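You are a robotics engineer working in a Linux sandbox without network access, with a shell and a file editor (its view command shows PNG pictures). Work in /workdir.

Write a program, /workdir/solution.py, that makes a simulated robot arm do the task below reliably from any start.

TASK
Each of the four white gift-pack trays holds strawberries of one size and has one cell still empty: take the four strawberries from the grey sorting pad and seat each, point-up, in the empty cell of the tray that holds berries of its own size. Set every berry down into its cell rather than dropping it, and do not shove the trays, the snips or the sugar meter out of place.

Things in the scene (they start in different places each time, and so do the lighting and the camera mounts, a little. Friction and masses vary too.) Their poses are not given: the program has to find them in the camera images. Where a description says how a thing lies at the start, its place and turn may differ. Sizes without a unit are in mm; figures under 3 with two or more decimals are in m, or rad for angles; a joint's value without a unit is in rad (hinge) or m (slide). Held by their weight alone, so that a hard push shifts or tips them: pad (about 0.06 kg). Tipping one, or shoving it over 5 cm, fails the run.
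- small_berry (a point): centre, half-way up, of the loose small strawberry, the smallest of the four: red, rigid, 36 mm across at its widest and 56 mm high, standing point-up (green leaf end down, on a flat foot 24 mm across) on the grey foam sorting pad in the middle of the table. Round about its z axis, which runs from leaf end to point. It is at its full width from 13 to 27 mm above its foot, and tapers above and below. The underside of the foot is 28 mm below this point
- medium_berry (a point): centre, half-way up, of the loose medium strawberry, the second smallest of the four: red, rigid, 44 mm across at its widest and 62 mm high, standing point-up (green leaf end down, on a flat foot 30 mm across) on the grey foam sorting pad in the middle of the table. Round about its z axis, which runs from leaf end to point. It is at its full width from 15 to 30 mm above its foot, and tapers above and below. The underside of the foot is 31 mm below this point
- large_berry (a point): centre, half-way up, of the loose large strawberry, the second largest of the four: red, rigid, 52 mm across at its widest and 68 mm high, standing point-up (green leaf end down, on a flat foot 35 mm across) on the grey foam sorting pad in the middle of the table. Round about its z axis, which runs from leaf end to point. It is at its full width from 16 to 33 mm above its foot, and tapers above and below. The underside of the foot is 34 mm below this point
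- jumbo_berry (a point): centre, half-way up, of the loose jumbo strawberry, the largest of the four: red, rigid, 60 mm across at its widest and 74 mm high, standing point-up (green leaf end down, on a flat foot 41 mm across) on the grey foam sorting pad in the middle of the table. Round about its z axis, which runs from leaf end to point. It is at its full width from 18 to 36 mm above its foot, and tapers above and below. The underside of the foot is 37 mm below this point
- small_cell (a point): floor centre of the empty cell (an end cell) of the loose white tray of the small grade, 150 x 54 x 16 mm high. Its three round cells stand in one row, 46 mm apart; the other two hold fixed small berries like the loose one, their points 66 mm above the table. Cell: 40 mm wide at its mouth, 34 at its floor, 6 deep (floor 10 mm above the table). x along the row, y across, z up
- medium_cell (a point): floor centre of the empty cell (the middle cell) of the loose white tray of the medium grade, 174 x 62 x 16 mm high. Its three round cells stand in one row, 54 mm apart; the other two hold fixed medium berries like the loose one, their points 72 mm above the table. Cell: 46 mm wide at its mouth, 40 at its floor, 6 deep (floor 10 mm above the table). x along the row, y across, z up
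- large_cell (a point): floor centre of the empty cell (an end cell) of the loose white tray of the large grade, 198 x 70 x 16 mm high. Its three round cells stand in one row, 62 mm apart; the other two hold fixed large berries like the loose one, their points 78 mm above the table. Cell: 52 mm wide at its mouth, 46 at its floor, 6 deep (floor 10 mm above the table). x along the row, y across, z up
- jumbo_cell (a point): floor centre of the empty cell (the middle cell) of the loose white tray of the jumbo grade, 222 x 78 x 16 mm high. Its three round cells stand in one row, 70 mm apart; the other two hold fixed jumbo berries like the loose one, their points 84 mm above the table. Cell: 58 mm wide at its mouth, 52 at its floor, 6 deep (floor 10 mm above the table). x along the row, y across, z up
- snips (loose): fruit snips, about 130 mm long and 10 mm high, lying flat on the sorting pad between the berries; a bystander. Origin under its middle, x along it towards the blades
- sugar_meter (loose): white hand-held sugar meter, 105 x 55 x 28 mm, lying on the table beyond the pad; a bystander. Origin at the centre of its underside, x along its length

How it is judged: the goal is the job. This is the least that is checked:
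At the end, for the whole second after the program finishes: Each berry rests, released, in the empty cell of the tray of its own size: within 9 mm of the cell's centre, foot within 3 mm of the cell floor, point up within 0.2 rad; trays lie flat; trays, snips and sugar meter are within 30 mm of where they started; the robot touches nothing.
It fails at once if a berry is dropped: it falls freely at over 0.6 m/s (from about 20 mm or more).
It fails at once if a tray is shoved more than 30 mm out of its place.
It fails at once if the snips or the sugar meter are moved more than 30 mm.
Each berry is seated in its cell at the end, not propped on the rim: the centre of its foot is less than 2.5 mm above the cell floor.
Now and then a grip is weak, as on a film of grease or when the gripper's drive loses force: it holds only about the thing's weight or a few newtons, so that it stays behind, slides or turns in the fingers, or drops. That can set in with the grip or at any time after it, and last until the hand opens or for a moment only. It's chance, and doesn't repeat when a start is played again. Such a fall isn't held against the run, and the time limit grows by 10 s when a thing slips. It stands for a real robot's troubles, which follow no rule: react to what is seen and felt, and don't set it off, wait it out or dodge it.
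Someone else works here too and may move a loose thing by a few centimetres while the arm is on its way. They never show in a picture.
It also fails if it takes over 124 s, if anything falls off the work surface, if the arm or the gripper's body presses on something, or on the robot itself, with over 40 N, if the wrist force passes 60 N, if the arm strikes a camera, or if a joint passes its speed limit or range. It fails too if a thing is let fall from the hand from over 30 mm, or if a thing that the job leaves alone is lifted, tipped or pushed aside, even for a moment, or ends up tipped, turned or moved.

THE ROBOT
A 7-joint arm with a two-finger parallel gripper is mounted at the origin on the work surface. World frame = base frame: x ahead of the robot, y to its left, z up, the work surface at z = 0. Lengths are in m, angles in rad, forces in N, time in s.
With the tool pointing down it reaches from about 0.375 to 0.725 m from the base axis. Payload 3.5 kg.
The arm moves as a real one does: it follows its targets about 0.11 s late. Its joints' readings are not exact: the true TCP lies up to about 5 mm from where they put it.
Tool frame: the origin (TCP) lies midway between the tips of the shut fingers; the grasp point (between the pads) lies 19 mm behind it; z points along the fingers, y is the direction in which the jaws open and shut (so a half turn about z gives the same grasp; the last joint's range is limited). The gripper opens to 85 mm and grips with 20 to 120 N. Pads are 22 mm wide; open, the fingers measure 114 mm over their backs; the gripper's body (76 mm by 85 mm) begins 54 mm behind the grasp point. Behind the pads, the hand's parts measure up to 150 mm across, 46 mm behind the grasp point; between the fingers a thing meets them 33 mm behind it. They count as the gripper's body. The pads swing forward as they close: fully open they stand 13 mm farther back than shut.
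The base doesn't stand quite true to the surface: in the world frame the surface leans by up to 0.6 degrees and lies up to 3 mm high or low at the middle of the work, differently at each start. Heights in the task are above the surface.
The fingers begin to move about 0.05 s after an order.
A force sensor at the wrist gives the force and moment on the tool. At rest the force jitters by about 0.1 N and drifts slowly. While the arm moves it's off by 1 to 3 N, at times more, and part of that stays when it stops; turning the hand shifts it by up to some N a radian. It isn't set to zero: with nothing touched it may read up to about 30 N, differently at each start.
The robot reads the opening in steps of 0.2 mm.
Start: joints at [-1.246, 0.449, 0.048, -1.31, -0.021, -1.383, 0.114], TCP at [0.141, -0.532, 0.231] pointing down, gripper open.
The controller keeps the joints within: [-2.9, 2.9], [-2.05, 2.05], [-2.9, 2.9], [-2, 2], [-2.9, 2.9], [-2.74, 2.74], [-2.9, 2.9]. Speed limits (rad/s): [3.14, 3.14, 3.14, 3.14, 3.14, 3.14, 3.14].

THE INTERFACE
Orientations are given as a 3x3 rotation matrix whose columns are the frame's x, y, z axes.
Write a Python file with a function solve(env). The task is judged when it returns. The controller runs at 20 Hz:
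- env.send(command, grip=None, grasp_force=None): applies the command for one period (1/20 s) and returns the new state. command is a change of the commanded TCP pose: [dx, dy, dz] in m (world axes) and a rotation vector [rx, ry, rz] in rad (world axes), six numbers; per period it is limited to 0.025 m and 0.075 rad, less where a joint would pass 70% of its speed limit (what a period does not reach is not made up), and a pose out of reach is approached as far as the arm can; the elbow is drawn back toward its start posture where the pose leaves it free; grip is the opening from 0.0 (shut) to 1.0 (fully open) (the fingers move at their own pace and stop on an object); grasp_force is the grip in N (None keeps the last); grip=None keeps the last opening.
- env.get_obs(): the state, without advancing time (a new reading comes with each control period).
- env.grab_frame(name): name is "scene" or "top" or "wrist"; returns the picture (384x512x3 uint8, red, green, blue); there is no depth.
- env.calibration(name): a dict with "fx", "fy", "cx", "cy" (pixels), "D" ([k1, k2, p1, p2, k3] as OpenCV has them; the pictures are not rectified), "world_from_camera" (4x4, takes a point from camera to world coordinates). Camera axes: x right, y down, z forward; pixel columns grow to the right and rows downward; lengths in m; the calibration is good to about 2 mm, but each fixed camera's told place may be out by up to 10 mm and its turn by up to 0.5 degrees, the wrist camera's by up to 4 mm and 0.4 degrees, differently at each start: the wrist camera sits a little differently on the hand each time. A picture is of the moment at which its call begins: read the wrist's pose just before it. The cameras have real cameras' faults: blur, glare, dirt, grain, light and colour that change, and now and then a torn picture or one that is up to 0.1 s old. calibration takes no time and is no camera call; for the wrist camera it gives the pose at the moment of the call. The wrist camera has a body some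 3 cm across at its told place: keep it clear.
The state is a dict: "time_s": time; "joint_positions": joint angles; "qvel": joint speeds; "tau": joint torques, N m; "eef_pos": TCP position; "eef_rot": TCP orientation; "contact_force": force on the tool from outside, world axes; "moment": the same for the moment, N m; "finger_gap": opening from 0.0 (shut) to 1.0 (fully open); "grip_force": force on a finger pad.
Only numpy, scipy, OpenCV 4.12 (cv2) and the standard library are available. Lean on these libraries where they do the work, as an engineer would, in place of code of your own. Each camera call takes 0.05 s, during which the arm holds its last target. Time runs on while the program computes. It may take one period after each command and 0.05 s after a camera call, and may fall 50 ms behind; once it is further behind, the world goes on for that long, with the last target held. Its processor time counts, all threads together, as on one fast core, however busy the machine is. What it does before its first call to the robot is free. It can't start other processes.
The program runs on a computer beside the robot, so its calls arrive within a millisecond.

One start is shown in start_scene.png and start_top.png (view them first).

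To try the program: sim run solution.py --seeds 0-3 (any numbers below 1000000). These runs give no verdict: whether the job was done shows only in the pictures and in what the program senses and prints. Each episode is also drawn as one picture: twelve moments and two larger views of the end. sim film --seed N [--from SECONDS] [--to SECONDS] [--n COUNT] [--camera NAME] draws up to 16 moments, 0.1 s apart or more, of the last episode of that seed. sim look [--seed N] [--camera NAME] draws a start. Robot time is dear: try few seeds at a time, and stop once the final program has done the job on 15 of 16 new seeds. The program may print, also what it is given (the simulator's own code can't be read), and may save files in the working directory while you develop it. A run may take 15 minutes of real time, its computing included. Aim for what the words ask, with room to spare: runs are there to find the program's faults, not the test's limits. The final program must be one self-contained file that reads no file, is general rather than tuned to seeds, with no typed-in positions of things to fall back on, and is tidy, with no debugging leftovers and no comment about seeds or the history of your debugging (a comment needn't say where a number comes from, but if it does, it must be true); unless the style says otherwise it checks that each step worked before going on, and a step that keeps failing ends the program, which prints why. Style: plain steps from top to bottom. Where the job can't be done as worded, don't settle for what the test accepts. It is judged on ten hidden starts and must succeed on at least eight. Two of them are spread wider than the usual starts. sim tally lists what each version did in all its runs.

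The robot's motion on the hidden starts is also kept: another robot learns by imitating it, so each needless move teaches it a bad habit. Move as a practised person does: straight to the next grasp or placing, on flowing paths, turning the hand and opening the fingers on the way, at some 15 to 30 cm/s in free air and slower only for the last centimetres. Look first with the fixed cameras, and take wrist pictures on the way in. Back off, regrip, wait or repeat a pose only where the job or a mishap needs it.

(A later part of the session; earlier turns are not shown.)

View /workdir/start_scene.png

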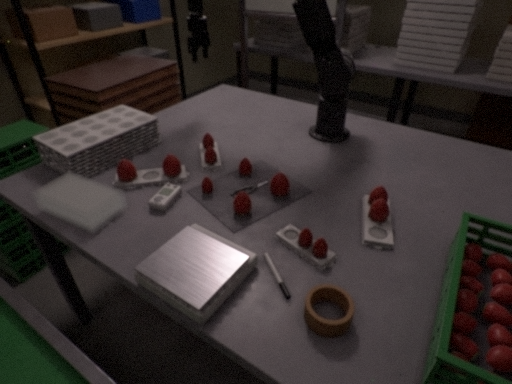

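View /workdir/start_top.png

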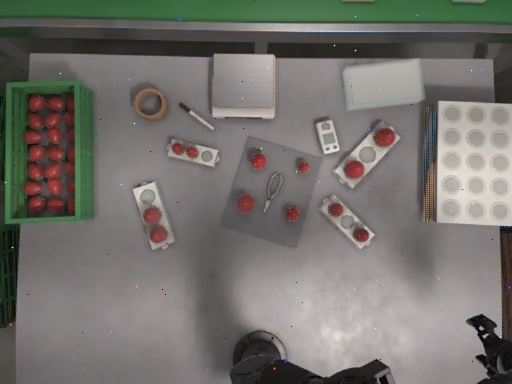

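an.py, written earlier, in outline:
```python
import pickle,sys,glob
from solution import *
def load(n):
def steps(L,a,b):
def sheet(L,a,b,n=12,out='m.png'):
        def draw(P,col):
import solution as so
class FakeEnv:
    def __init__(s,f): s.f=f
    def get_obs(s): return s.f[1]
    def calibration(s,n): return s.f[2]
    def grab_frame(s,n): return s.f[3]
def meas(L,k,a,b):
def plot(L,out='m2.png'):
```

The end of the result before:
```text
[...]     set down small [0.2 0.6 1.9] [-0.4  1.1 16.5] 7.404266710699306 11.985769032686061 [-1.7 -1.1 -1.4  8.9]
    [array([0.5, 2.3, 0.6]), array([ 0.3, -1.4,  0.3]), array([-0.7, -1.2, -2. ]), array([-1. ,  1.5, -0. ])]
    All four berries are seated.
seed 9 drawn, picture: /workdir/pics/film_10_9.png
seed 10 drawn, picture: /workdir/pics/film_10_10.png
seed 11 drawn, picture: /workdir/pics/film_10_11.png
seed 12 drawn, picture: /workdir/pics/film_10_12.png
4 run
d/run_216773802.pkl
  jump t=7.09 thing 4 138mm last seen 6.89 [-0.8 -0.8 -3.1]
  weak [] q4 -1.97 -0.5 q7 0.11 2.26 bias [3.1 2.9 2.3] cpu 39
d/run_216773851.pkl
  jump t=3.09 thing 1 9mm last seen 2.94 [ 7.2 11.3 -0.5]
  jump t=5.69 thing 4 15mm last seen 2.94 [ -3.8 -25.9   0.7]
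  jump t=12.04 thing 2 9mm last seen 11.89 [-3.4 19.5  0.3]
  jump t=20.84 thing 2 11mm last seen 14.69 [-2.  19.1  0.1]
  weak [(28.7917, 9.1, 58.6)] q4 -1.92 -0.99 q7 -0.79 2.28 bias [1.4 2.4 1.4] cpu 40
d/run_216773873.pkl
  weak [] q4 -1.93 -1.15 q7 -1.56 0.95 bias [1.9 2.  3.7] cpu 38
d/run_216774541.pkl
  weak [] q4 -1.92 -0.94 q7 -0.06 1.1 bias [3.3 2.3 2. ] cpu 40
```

```bash
cd /workdir; python3 -c "
from an import *
L=load('216773851');steps(L,26,30);sheet(L,12.8,15.2,9);meas(L,3,13.3,15.5)
I=[f[3][...,::-1] for f in L['frames'] if f[1]['time_s']>25.3];print([(f[0],round(f[1]['time_s'],2)) for f in L['frames'] if f[1]['time_s']>25.3]);I=[I[i] for i in np.linspace(0,len(I)-1,12).astype(int)]
cv2.imwrite('m2.png',np.vstack([np.hstack(I[i:i+3]) for i in range(0,12,3)]))"
```

View /workdir/m.png

View /workdir/m2.png

```text
26.04 [435.1 259.3 155.8] [10.9  6.  -2. ] [-3.2 -0.3 -3.9] 1.0 85.1 0.0 -0.79
26.09 [441.1 260.8 154.6] [11.7  6.4 -2. ] [-3.6 -2.1 -4.4] 1.0 85.1 0.0 -0.79
26.14 [450.9 265.9 153.2] [12.3  6.8 -1.9] [-2.9 -2.6 -3.8] 1.0 85.1 0.0 -0.79
26.19 [461.9 272.4 151.4] [12.6  6.9 -1.8] [-3.4 -1.3 -3.5] 1.0 85.1 0.0 -0.79
26.24 [473.6 279.5 149.6] [12.7  7.  -1.7] [-3.  -0.9 -3.9] 1.0 85.1 0.0 -0.79
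26.29 [485.6 287.  147.7] [12.6  6.9 -1.6] [-3.1 -0.6 -3.2] 1.0 85.1 0.0 -0.79
26.34 [497.8 294.5 146. ] [18.1  9.9 -2. ] [-3.6 -1.6 -3. ] 1.0 85.1 0.0 -0.79
26.39 [512.3 302.7 144.6] [16.5  9.  -1.4] [-3.8 -1.7 -4.3] 1.0 85.1 0.0 -0.79
26.49 [540.8 317.5 140.5] [14.   7.7 -0.6] [-3.2 -0.7 -3.7] 1.0 85.1 0.0 -0.79
26.54 [549.1 319.7 140.4] [10.8  5.9 -0. ] [-5.8 -3.3 -1.4] 1.0 85.1 0.0 -0.79
26.64 [568.8 330.3 139.4] [ 6.8  3.8 -0. ] [-3.  -0.2 -3.9] 1.0 85.1 0.0 -0.79
26.69 [573.1 332.5 139.5] [2.1 1.2 0.1] [-3.6 -1.6 -3.3] 1.0 85.1 0.0 -0.79
26.79 [580.4 336.6 139.4] [0.  0.  0.1] [-3.3 -1.6 -3.9] 1.0 85.1 0.0 -0.79
26.84 [581.  337.  139.5] [-0.   0.   0.1] [-3.3 -0.7 -3.3] 1.0 85.1 0.0 -0.79
26.94 [581.3 337.2 139.8] [-0.   0.   0.1] [-3.6 -1.1 -3.1] None 85.1 0.0 -0.79
26.99 [581.1 337.4 139.8] [0. 0. 0.] [-3.6 -1.1 -3.1] None 85.1 0.0 -0.79
27.04 [580.9 337.9 139.8] [0. 0. 0.] [-3.3 -1.1 -3.2] None 85.1 0.0 -0.79
27.14 [580.3 338.9 139.7] [-2.4 -1.3 -2.9] [-3.5 -1.3 -3.5] 1.0 85.1 0.0 -0.79
27.19 [579.7 339.  138.7] [-4.7 -2.6 -6.3] [-1.8 -0.7 -1.9] 1.0 85.1 0.0 -0.79
27.29 [573.3 335.4 130.4] [-3.1 -1.8 -6.2] [-2.6 -1.  -3.2] 1.0 85.1 0.0 -0.77
27.34 [571.4 334.4 127.1] [-0.1 -0.1 -2.6] [-3.4 -1.1 -3.8] 1.0 85.1 0.0 -0.76
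27.44 [568.4 333.6 121. ] [ 0.  -0.1 -2.3] [-3.5 -1.4 -4.3] 1.0 85.1 0.0 -0.75
27.49 [568.2 334.2 119.7] [ 0.1 -0.1 -6. ] [-3.4 -1.  -2.5] 1.0 85.1 0.0 -0.75
27.59 [569.  334.1 116.2] [ 0.2 -0.2 -8.8] [-3.1 -1.3 -2.9] 1.0 85.1 0.0 -0.75
27.64 [569.8 334.  112.9] [  0.1  -0.2 -11. ] [-3.4 -1.4 -1.6] 1.0 85.1 0.0 -0.75
27.74 [570.  333.3  98.2] [  0.   -0.2 -12.3] [-4.  -0.8 -4.2] 1.0 85.1 0.0 -0.75
27.79 [570.2 332.6  91.8] [ -0.   -0.1 -12.8] [-4.7 -1.5 -1.6] 1.0 85.1 0.0 -0.75
27.89 [570.3 332.5  73.2] [ -0.1   0.1 -12.5] [-4.4 -1.  -5.2] 1.0 85.1 0.0 -0.75
27.94 [570.2 332.   66.4] [ -0.1   0.1 -11.5] [-4.4 -1.6 -2.5] 1.0 85.1 0.0 -0.75
28.04 [569.9 332.3  48.6] [-0.2  0.1 -9.7] [-4.4 -1.6 -4.9] 1.0 85.1 0.0 -0.75
28.09 [569.6 332.1  42.9] [-0.1  0.1 -7.2] [-4.2 -1.6 -2.2] 1.0 85.1 0.0 -0.75
28.19 [569.1 332.4  30. ] [-0.1  0.1 -3.8] [-4.  -0.8 -4.3] 1.0 85.1 0.0 -0.75
28.24 [568.9 332.3  26.9] [ 0.1  0.1 -0.4] [-4.6 -1.4 -4. ] 1.0 85.1 0.0 -0.75
28.29 [569.  332.4  24.6] [ 0.1  0.1 -0. ] [-3.2 -1.4 -4.3] 0.0 85.1 0.0 -0.75
28.34 [569.1 332.5  23.6] [0. 0. 0.] [-3.3 -1.  -3.3] 0.0 79.5 0.0 -0.75
28.39 [569.3 332.4  23.3] [0. 0. 0.] [-3.3 -0.8 -3.2] 0.0 72.9 0.0 -0.75
28.44 [569.3 332.3  23.2] [0. 0. 0.] [-3.4 -1.1 -3. ] 0.0 65.8 0.0 -0.75
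28.49 [569.1 332.5  23.1] [0. 0. 0.] [-5.3 -1.3 -1.4] 0.0 58.8 1.4 -0.75
28.54 [569.3 332.5  23.3] [0. 0. 0.] [-4.1 -0.4  8.4] 0.0 57.7 38.7 -0.75
28.59 [569.2 332.6  23.3] [0.  0.  3.1] [-3.7 -0.2  3.9] None 57.7 38.1 -0.75
28.64 [569.3 332.6  23.4] [0.  0.  8.4] [-3.3 -0.8 -0.5] None 57.7 37.6 -0.75
28.74 [568.7 332.3  28.6] [ 0.   0.  12.3] [-3.4 -1.  -4.2] None 57.7 38.4 -0.75
28.79 [568.4 331.9  34.2] [ 0.2  0.1 15. ] [-3.3 -0.9 -5.5] None 58.6 9.1 -0.75
28.84 [568.5 331.2  44.6] [  0.2   0.1 -24.9] [-5.5 -2.3 -2.2] None 58.3 1.7 -0.75
28.89 [571.  332.6  49. ] [ 0.   0.  -3.3] [-7.7 -1.1 26.1] None 51.5 26.7 -0.75
28.94 [572.6 332.9  48.4] [-0.3  0.  -0.8] [-19.9  -6.3  55.3] None 51.0 35.3 -0.75
13.59 z30 [ 0.1 -0.  -0. ] [564.1 335.6   9.4]
13.74 z43 [ 0.4  0.5 11.8] [564.1 335.6   9.4]
14.69 z121 [  9.5 -27.7  -1.2] [564.1 335.6   9.4]
14.84 z115 [  4.8 -22.3  -6.2] [564.1 335.6   9.4]
14.99 z93 [  1.9 -13.3 -12.1] [564.1 335.6   9.4]
15.14 z67 [ -0.9   0.9 -14.4] [564.1 335.6   9.4]
15.29 z43 [ -1.8   0.6 -12.2] [564.1 335.6   9.4]
[('wrist', 25.34), ('wrist', 25.49), ('wrist', 25.64), ('wrist', 25.79), ('wrist', 25.94), ('wrist', 26.39), ('wrist', 26.54), ('wrist', 26.69), ('wrist', 26.84), ('wrist', 27.04), ('wrist', 27.19), ('wrist', 27.34), ('wrist', 27.49), ('wrist', 27.64), ('wrist', 27.79), ('wrist', 27.94), ('wrist', 28.09), ('wrist', 28.64), ('wrist', 28.94)]
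```

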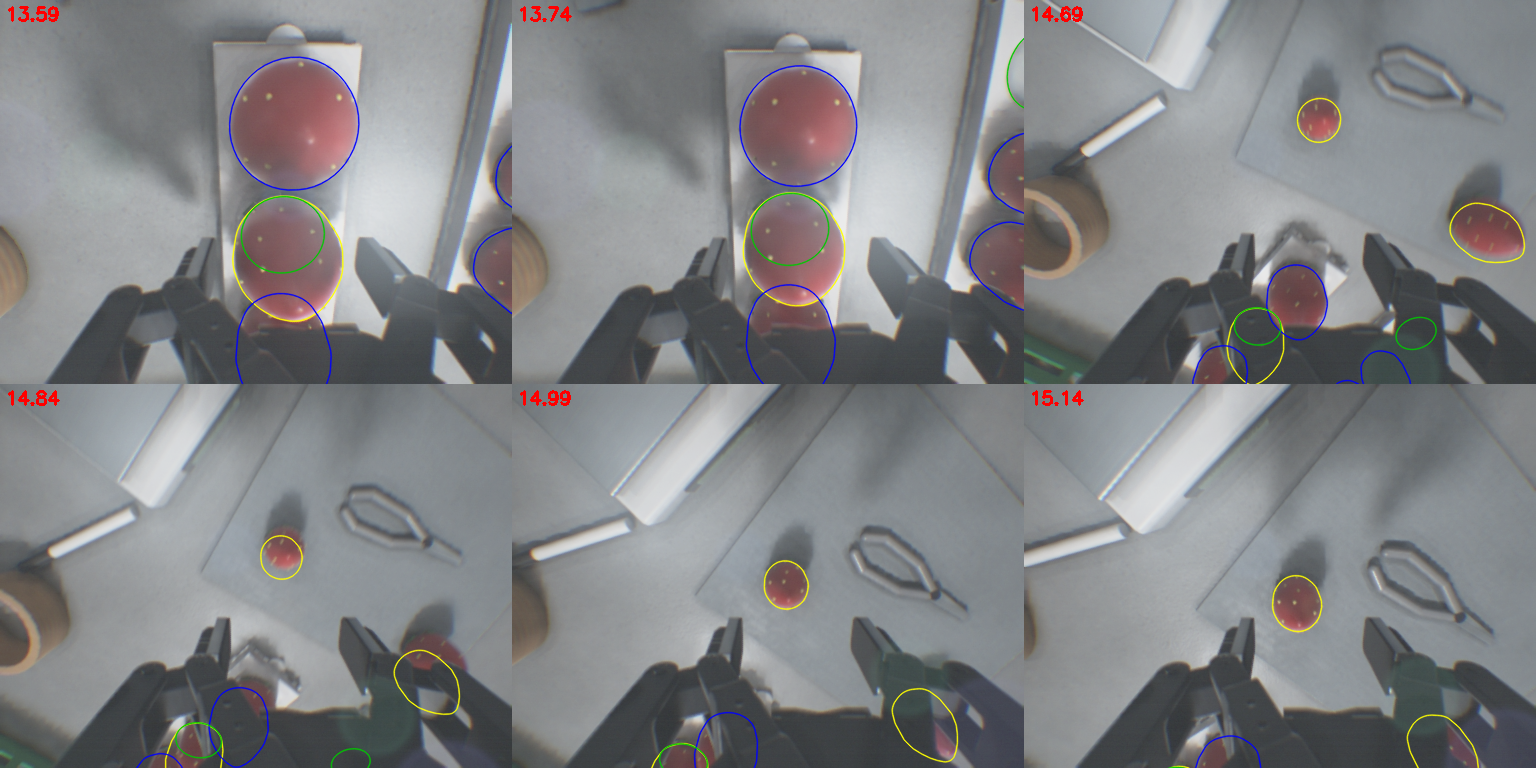

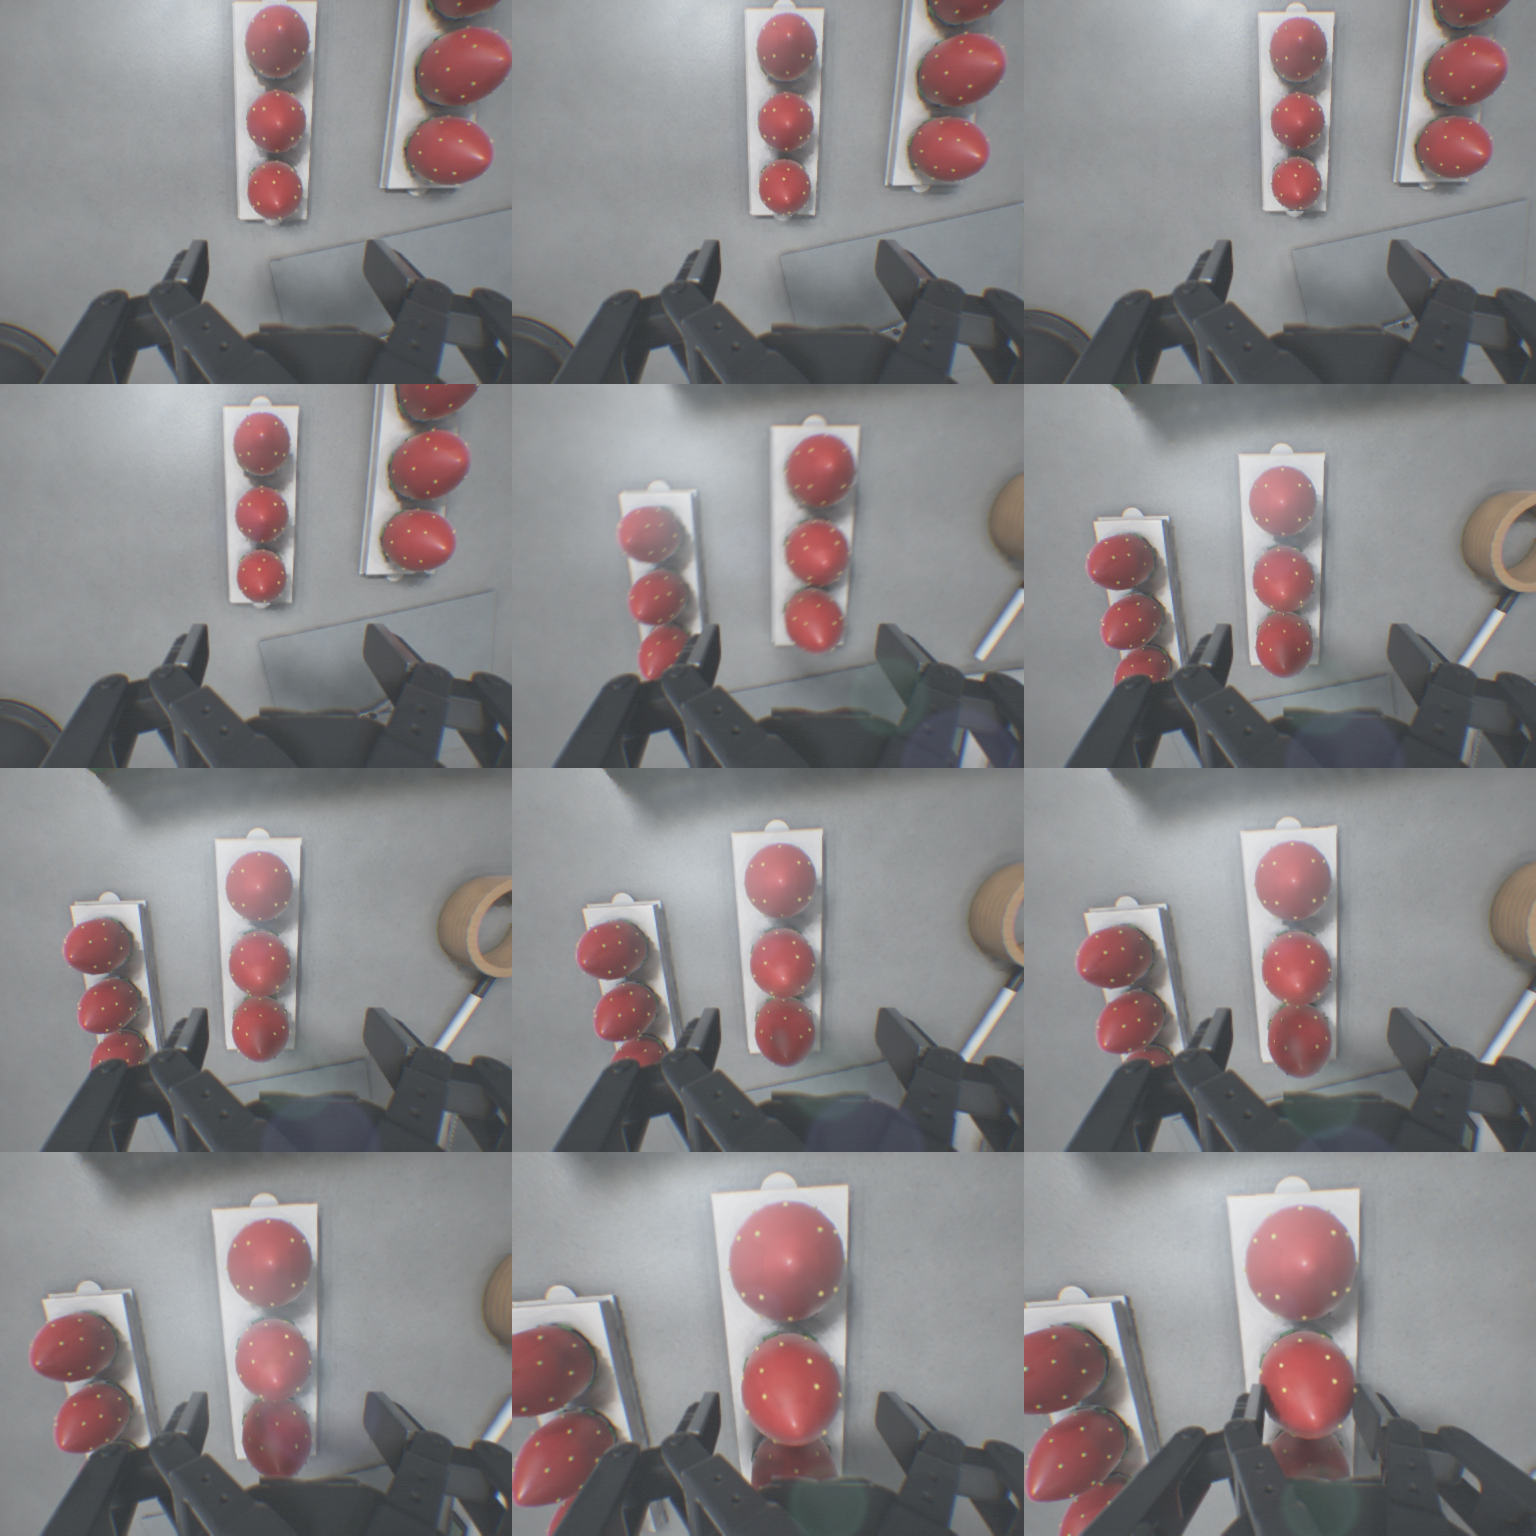

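```bash
cd /workdir; python3 -c "
from an import *
L=load('216773802')
T=[o['time_s'] for (_,_,p),(c,g,o) in zip(L['steps'],L['steps'][1:]) if p['grip_force']>25>o['grip_force']];print(T)
meas(L,2,T[1]+.5,T[1]+4);meas(L,6,T[2]-5,T[2]+1);steps(L,T[2]-.5,T[2]+.2);sheet(L,T[2]-4,T[2]+.7,12)
L=load('216773873')
T=[o['time_s'] for (_,_,p),(c,g,o) in zip(L['steps'],L['steps'][1:]) if p['grip_force']>25>o['grip_force']];print(T)
meas(L,5,T[3]-2,T[3]+1);meas(L,1,T[3],T[3]+1);steps(L,T[3]-.5,T[3]+.2);sheet(L,T[3]-1.3,T[3]+1,9,'m2.png')
"
```

View /workdir/m.png

View /workdir/m2.png

```text
[9.0417, 14.9917, 23.2417, 28.6917]
16.04 z123 [18.2 23.7  2.3] [ 554.  -143.6    2.9]
16.19 z123 [14.8 20.6  0.3] [ 554.  -143.6    2.9]
16.34 z123 [16.6 23.2 -0.9] [ 553.9 -143.6    2.9] 0:[ 551.9 -146.6    4.1] s9.0
16.49 z115 [ 9.  12.4 -6.8] [ 554.1 -142.7    3.1] 0:[ 558.6 -134.8   -0.4] s4.4
16.64 z95 [  7.3  11.9 -12. ] [ 553.9 -143.4    2.8] 0:[ 552.4 -146.1    2.9] s2.1
16.79 z71 [  2.4   1.8 -14.1] [ 553.  -144.7    2.7] 0:[ 552.6 -145.8    3.1] s2.0
16.94 z46 [ -1.2  -1.5 -12.5] [ 552.8 -144.8    2.7] 0:[ 552.5 -145.2    1.2] s2.3
17.49 z22 [-0.1  0.1  0.2] [ 552.8 -144.8    2.7]
17.64 z32 [ 1.7  0.5 10.9] [ 552.8 -144.8    2.7]
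17.99 z101 [ 0.5  4.6 22.9] [ 552.8 -144.8    2.7]
18.14 z126 [ 2.7 12.9  9.4] [ 552.8 -144.8    2.7]
19.29 z134 [ 5.6 26.9  0.5] [638.7 265.8   8.7]
19.44 z134 [ 0.6 24.   0.5] [638.7 265.8   8.7]
19.59 z134 [ 0.7 16.7 -0.3] [638.7 265.8   8.7]
19.74 z125 [ 1.9 11.5 -7. ] [638.7 265.8   8.7]
19.84 z110 [  2.1  10.  -14.7] [638.7 265.8   8.7]
19.94 z106 [ 0.6  2.6 -3.8] [638.7 265.8   8.7]
20.04 z106 [ 1.2 -0.7  0.4] [638.7 265.8   8.7]
20.19 z107 [ 1.1 -1.1  1.2] [638.7 265.8   8.7]
20.34 z117 [-1.9  0.1 10. ] [638.7 265.8   8.7]
20.99 z220 [-9.7 25.2  2.2] [652.4 266.6   8.5] 1:[652.5 267.7   0.3] s4.4 2:[652.3 266.2   8.1] s9.5 rim [652.6 266.3  -0.9]
21.14 z220 [-9.  20.6 -0.1] [652.5 266.5   8.1] 1:[652.5 267.   -2.1] s4.3 2:[652.1 267.5   0.7] s4.5 rim [652.8 265.9  -0.3]
21.29 z220 [-6.  12.8 -0.4] [650.1 272.    7. ] 1:[650.  272.2  -4.5] s4.3 2:[649.6 273.3  -2.3] s4.4 rim [650.2 271.3  -0.3]
21.34 z219 [-6.  12.8 -0.4] [651.2 269.4   6.2] 1:[652.4 266.7  -6. ] s4.3 2:[652.2 267.6  -1.1] s4.4 rim [652.6 265.9   0.8]
21.39 z219 [-6.  12.8 -0.4] [651.6 268.5   5.6] 1:[652.3 266.6  -6.1] s4.3 2:[652.1 267.6  -1.3] s4.4 rim [652.7 265.8  -0.1]
21.59 z218 [ 0.9 -1.  -1.4] [652.1 267.3   5. ] 1:[652.3 266.7  -5.7] s4.3 2:[652.  267.7  -1.2] s4.4 rim [652.7 265.9  -0.2]
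21.94 z169 [ 13.  -23.8 -21.4] [652.1 267.3   5. ]
22.09 z146 [ 10.6 -26.3  -9.4] [652.2 267.4   4.7] 1:[652.5 267.9   2.2] s7.2 rim [652.2 267.   -2.9]
22.24 z134 [  7.6 -17.8  -3.2] [652.2 267.3   4.3] rim [651.9 267.3  -2.2]
22.39 z125 [ 2.4 -3.1 -7.4] [652.3 267.1   4. ] rim [652.1 267.3  -0.4]
22.54 z104 [  0.2   2.9 -12.4] [652.3 266.9   3.7] rim [651.9 267.3  -0.7]
22.69 z78 [ -0.2  -2.3 -14.1] [652.3 266.9   3.6] rim [651.8 267.6  -1.4]
22.84 z53 [  1.3  -2.  -12.7] [652.4 267.    3.6] rim [652.3 267.4   2.4]
23.39 z25 [ 0.2 -0.4  0. ] [652.4 267.    3.6] rim [658.  259.5  26.2]
23.54 z37 [ 0.8 -1.5 11.8] [652.4 267.    3.6] rim [652.6 266.3   4.6]
24.19 z121 [ -4.9 -28.5  -0.4] [652.4 267.    3.6]
22.79 [654.6 269.8  58.9] [  0.4  -0.9 -11.3] [-2.5  2.4 -4.8] None 49.7 36.6 1.75
22.84 [655.2 268.8  52.5] [ 0.2 -0.8 -9.1] [-2.6  1.1 -1.9] None 49.7 36.6 1.75
22.94 [655.4 266.8  37.5] [ 0.2 -0.5 -6.1] [-3.3  2.8 -3.5] None 49.7 36.6 1.75
22.99 [655.5 265.5  33.4] [ 0.1 -0.1 -2.3] [-3.2  2.2 -2. ] None 49.7 36.6 1.75
23.04 [655.7 265.2  29.6] [ 0.   0.1 -0.8] [-4.2  2.9 -3.5] None 49.7 36.6 1.75
23.09 [656.  265.1  26.9] [ 0.   0.  -0.8] [-3.3  2.2 -2.6] None 49.7 36.8 1.75
23.14 [656.  265.1  26.7] [ 0.   0.  -0.8] [-4.2  3.4  7.9] None 49.7 37.6 1.75
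23.19 [656.  265.1  26.7] [0.  0.  1.7] [-4.3  1.   9.7] 0.82 49.7 37.8 1.75
23.24 [655.8 265.6  25.7] [0. 0. 0.] [-3.3  2.1 -3.3] 0.82 55.5 0.0 1.75
23.29 [655.9 265.7  25.5] [0. 0. 0.] [-3.2  2.1 -2.6] 0.82 62.8 0.0 1.75
23.34 [656.  265.5  25.4] [0.  0.  3.2] [-3.2  2.4 -2.4] None 69.2 0.0 1.75
23.39 [656.1 265.3  25.4] [-0.1  0.1  8.9] [-3.2  2.1 -2.6] None 70.0 0.0 1.75
[6.6833, 11.7833, 17.5333, 23.0833]
21.78 z134 [-10.   25.8  -0.2] [414.9 450.7  10.2] -1:[413.4 455.4   3.3] s3.1 rim [417.6 450.3  14.4]
21.93 z134 [-7.8 19.4  0.3] [415.3 451.2   9.9] -1:[412.7 455.9  -3.8] s3.1 rim [416.4 452.   12.1]
22.08 z134 [-8.8 16.9  0.1] [415.4 451.7   9.7] -1:[413.4 454.3  -3.4] s3.1 rim [416.  452.7  10.8]
22.23 z128 [-2.6  9.8 -5.5] [415.4 452.    9.5] -1:[414.6 452.5   1.1] s2.9 rim [415.3 452.9   8.2]
22.38 z109 [ -3.8   8.  -11.7] [415.4 452.2   9.4] -1:[414.9 452.    2.5] s2.4 rim [414.9 452.8   7.5]
22.53 z85 [ -0.2   1.7 -13.9] [415.3 452.4   9.4] -1:[414.6 451.4   0.9] s2.0 rim [414.9 452.7   8.4]
22.68 z59 [ -0.3  -1.7 -12.8] [415.1 452.5   9.2] -1:[414.3 451.8   2.7] s1.5 rim [414.2 452.7   6.9]
23.23 z31 [-0.2 -0.   0. ] [414.9 452.4   9.1] -1:[413.8 451.8   4.1] s1.2
23.38 z43 [ 1.2  1.7 11.7] [414.7 452.4   9. ] -1:[414.  452.    4.1] s1.3
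23.53 z72 [-0.4  0.8 16.2] [414.7 452.4   8.9] -1:[414.2 452.    2.9] s1.7
23.68 z100 [ 0.4  1.8 14.2] [414.8 452.4   8.8] -1:[414.5 451.9   2.9] s2.3
23.23 z31 [-0.2 -0.   0. ] [415.9 452.1  13.2] 0:[467.8 454.5   4.2] s1.1
23.38 z43 [ 1.2  1.7 11.7] [415.9 452.1  13.2]
23.53 z72 [-0.4  0.8 16.2] [414.5 452.   12.4] 0:[413.1 451.5   5.2] s2.8
23.68 z100 [ 0.4  1.8 14.2] [414.8 452.   11.6] 0:[413.9 451.5   5.4] s2.6
22.63 [415.7 451.8  65.9] [  0.1   0.3 -11.3] [1.  6.6 2.4] None 41.8 35.6 0.9
22.68 [415.5 451.   59.5] [ 0.1  0.1 -9.2] [1.7 5.6 4.4] None 41.8 35.6 0.9
22.78 [416.4 451.9  44.4] [ 0.3  0.1 -6.4] [2.5 7.  2.6] None 41.8 35.6 0.91
22.83 [416.7 451.9  40.1] [ 0.  -0.1 -2.7] [1.4 7.4 4.3] None 41.8 35.6 0.91
22.88 [417.1 451.7  35.9] [-0.1 -0.1 -0.8] [1.6 7.1 3. ] None 41.8 35.6 0.91
22.93 [417.1 451.2  33. ] [ 0.   0.  -0.8] [1.5 6.8 2.7] None 41.8 35.6 0.91
22.98 [417.2 451.   31.6] [ 0.   0.  -0.8] [-0.1  7.7 14.7] None 41.8 36.8 0.91
23.03 [417.2 451.   31.6] [0.  0.  1.3] [-0.1  7.7 15.1] 0.73 41.8 36.7 0.91
23.08 [417.3 450.8  31. ] [0. 0. 0.] [1.9 7.  4.3] 0.73 47.7 0.0 0.91
23.13 [417.3 450.6  30.9] [0. 0. 0.] [1.8 7.  4.7] 0.73 55.0 0.0 0.91
23.18 [417.3 450.5  30.9] [0.  0.  3.2] [1.7 6.9 4.4] None 61.4 0.0 0.91
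23.23 [417.2 450.5  30.9] [-0.1  0.2  8.7] [1.7 6.8 4.3] None 61.9 0.0 0.91
```

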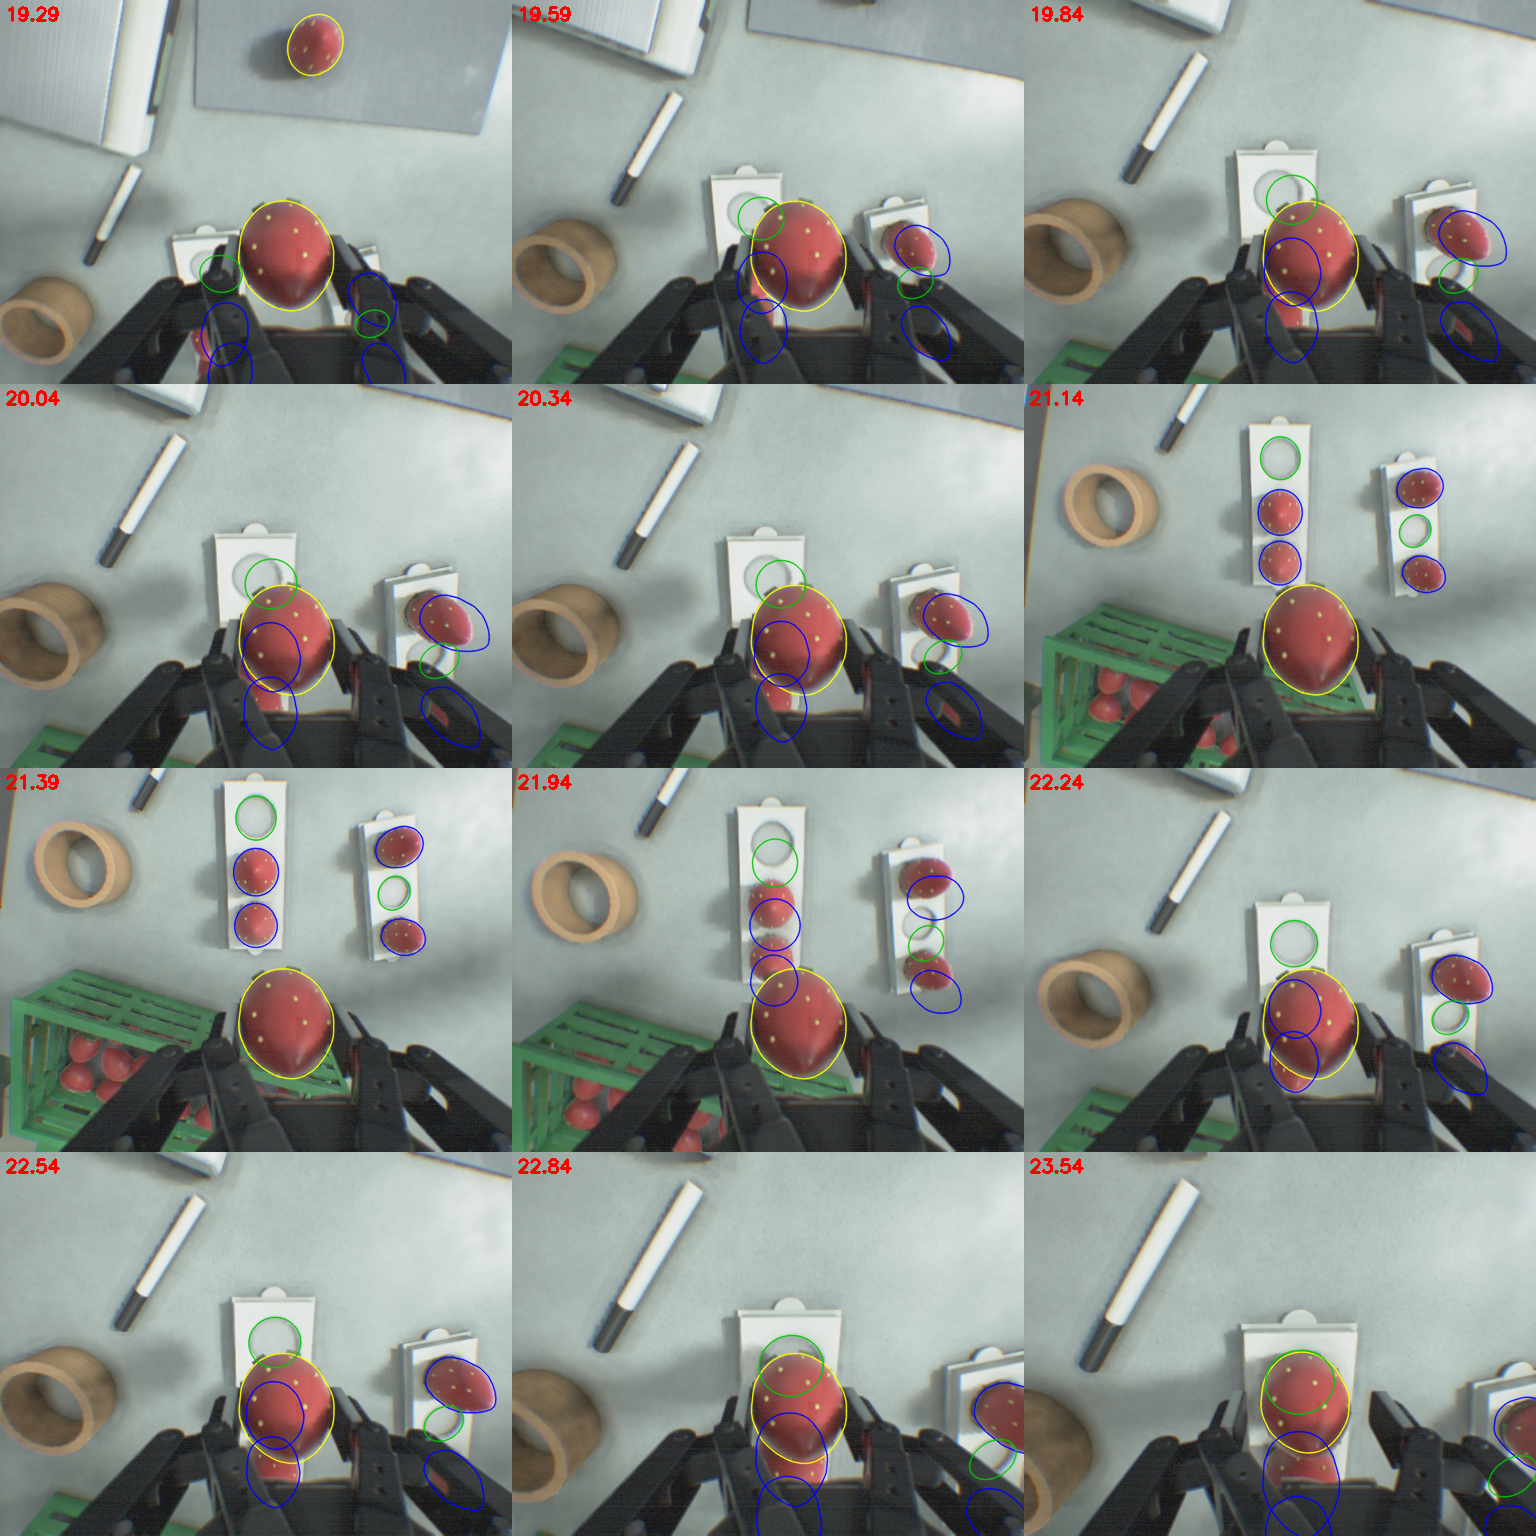

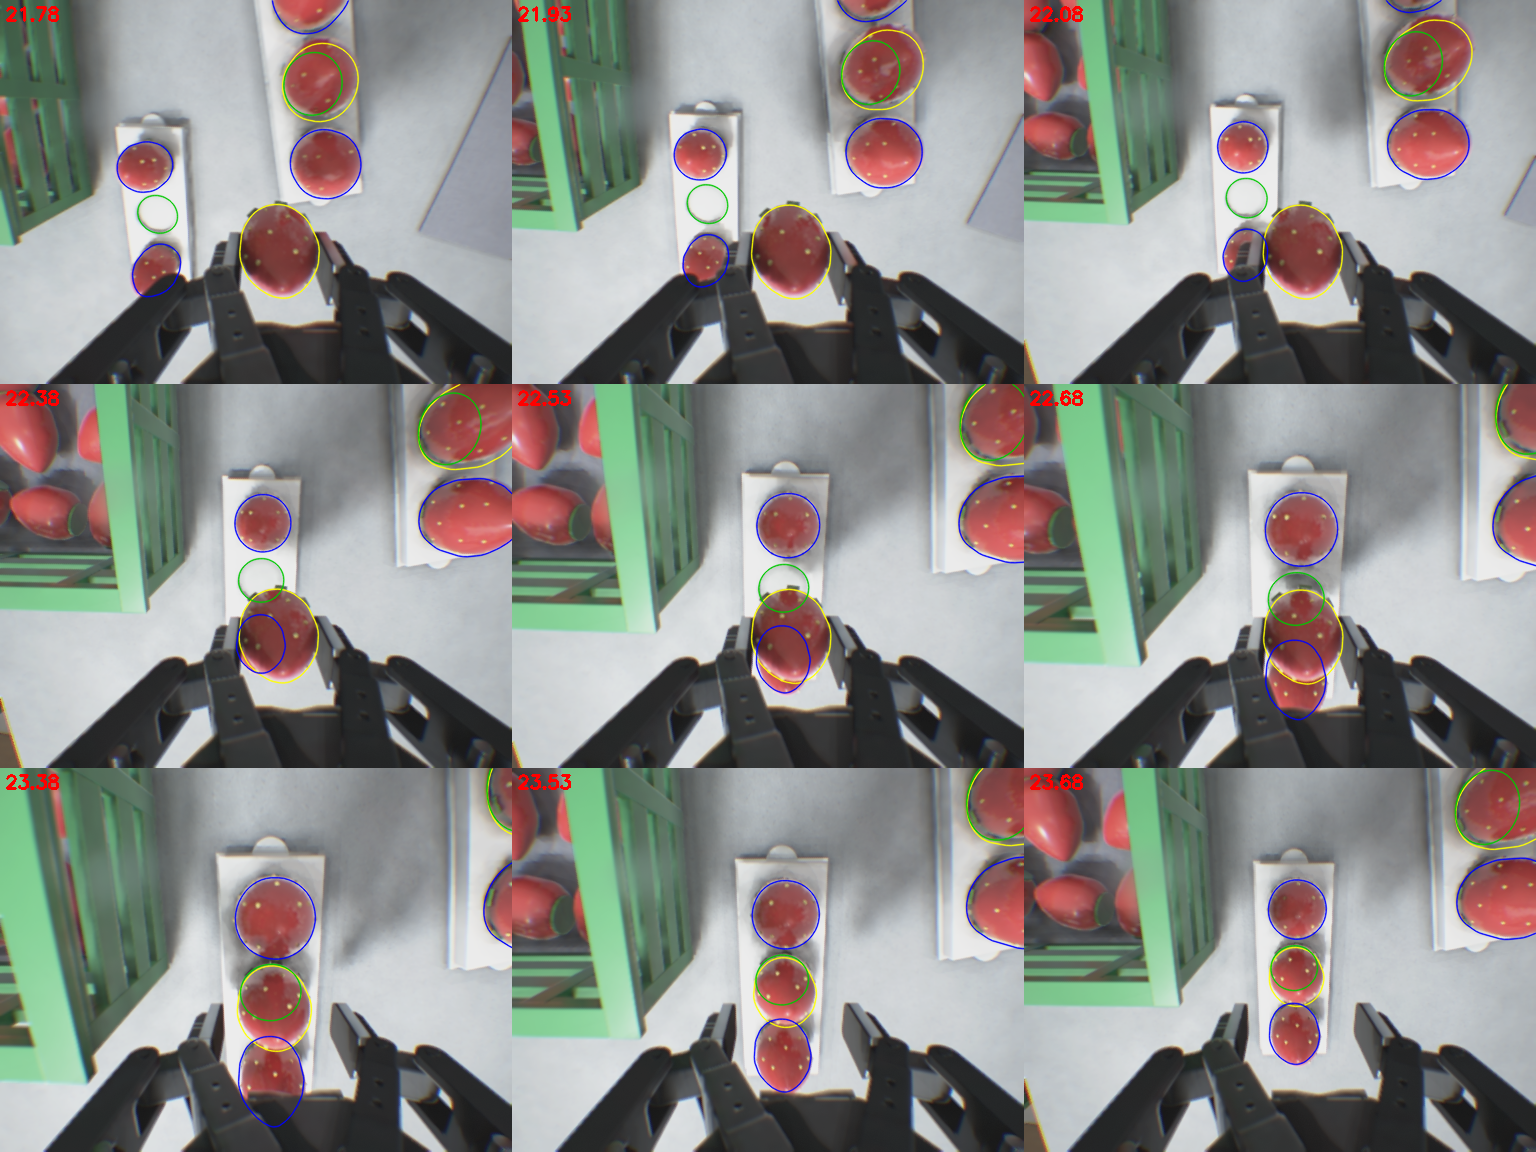

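```bash
cd /workdir; python3 -c "
from an import *
L=load('216773873')
def fr(t):
    s=min(L['states'],key=lambda s:abs(s['t']-t));f=L['frames'][s['n']-1];return View(f[3],f[2])
for z in (.08,.1,.12,.14,.16): print(z,[fr(t).on_plane(uv,z)[:2]*1000 for t,uv in ((22.38,(146,226)),(22.53,(146,247)),(22.68,(116,281)),(23.68,(123,246)),(23.53,(83,270)))])
print(fr(22.38).on_plane((184,180),0)*1000)
import pickle
log,tr=pickle.load(open(glob.glob('d/probe*')[0],'rb'))
out=[]
for s in range(48):
    im=cv2.imread(f'L/top_{s}.png');v=View(im[...,::-1],log[0][2]);r=survey(v)
    g=cv2.GaussianBlur(im.astype(float),(0,0),1.5);m=(g[...,1]-np.maximum(g[...,0],g[...,2])>20);m[:60]=0;m[260:]=0;m[:,140:]=0
    P=np.array([v.on_plane((u,w),.12) for w,u in np.argwhere(m)[::7]])
    out.append(min(flat_distance(P,t.pos).min() for t in r[1]))
print(np.sort(out)*1000)
"
```

```text
0.08 [array([409.1, 534. ]), array([405.1, 533.3]), array([398.1, 539.5]), array([398.9, 555.9]), array([398.6, 564.8])]
0.1 [array([418.7, 525.8]), array([416.5, 524.9]), array([413.1, 528.2]), array([410.1, 545.5]), array([412.4, 550.6])]
0.12 [array([428.2, 517.6]), array([428. , 516.5]), array([428.1, 516.9]), array([421.4, 535. ]), array([426.3, 536.3])]
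0.14 [array([437.8, 509.4]), array([439.4, 508.1]), array([443. , 505.6]), array([432.7, 524.6]), array([440.1, 522.1])]
0.16 [array([447.4, 501.2]), array([450.9, 499.7]), array([458. , 494.3]), array([444. , 514.1]), array([454. , 507.8])]
[421.7 527.2   0. ]
[ 25.   32.   35.5  39.1  44.7  55.4  58.6  65.6  66.3  77.1  80.4  87.1  87.4  87.5  88.8  91.2  93.2  99.2  99.2 105.  109.8 112.3 112.4 115.  117.2 117.6 117.6 122.7 140.2 141.7 142.7 145.4 154.2 157.6 162.1 166.
 166.4 168.3 170.6 184.4 190.2 191.7 193.2 194.3 217.4 219.5 238.9 239.6]
```

```bash
cd /workdir; python3 -c "
from an import *
log,tr=pickle.load(open(glob.glob('d/probe*')[0],'rb'))
out=[]
for s in range(48):
    im=cv2.imread(f'L/top_{s}.png');v=View(im[...,::-1],log[0][2]);r=survey(v)
    g=cv2.GaussianBlur(im.astype(float),(0,0),1);m=(g[...,1]-np.maximum(g[...,0],g[...,2])>22);m[:70]=0;m[260:]=0;m[:,120:]=0
    n,lab,st,_=cv2.connectedComponentsWithStats(m.astype(np.uint8));m=lab==1+st[1:,4].argmax()
    P=np.array([v.on_plane((u,w),0) for w,u in np.argwhere(m)[::3]])
    t=min(r[1],key=lambda t:flat_distance(P,t.pos).min());Q=np.abs((P-t.pos)@hand_rotation(t.yaw))[:,:2]
    t2=min(r[1],key=lambda t:t.pos[1])
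    out.append((np.linalg.norm(np.maximum(Q-[.02,.075],0),axis=1).min()*1000,flat_distance(P,t.pos).min()*1000,s,*(t.pos[:2]*1000),*(t2.pos[:2]*1000)))
print(np.array(sorted(out))[:8]);print(np.array(sorted(out,key=lambda o:o[-1]))[:6])
"
```

```text
[[   0.    71.7   15.   546.9  431.8  580.2 -347.2]
 [   3.7   80.9   35.   415.3  438.7  535.7 -410.8]
 [   7.6   83.1    7.   446.7  427.1  535.1 -468.3]
 [  14.8   92.    31.   567.5  448.8  405.9 -192.2]
 [  20.4   95.8   23.   427.6  432.7  456.  -314. ]
 [  20.7   96.5   13.   502.7  454.   490.1 -384.1]
 [  31.4  108.5   10.   459.2  453.1  388.7 -293.8]
 [  35.5  113.1   24.   528.3  398.8  519.7 -455.1]]
[[   7.6   83.1    7.   446.7  427.1  535.1 -468.3]
 [  82.   158.2   30.   500.8  365.2  410.4 -460.1]
 [  35.5  113.1   24.   528.3  398.8  519.7 -455.1]
 [  51.7  123.7   28.   459.3  376.8  503.9 -448.1]
 [  61.2  136.7   18.   488.3  362.4  457.1 -436.9]
 [ 151.2  191.3   25.   499.3  319.7  497.7 -420.6]]
```

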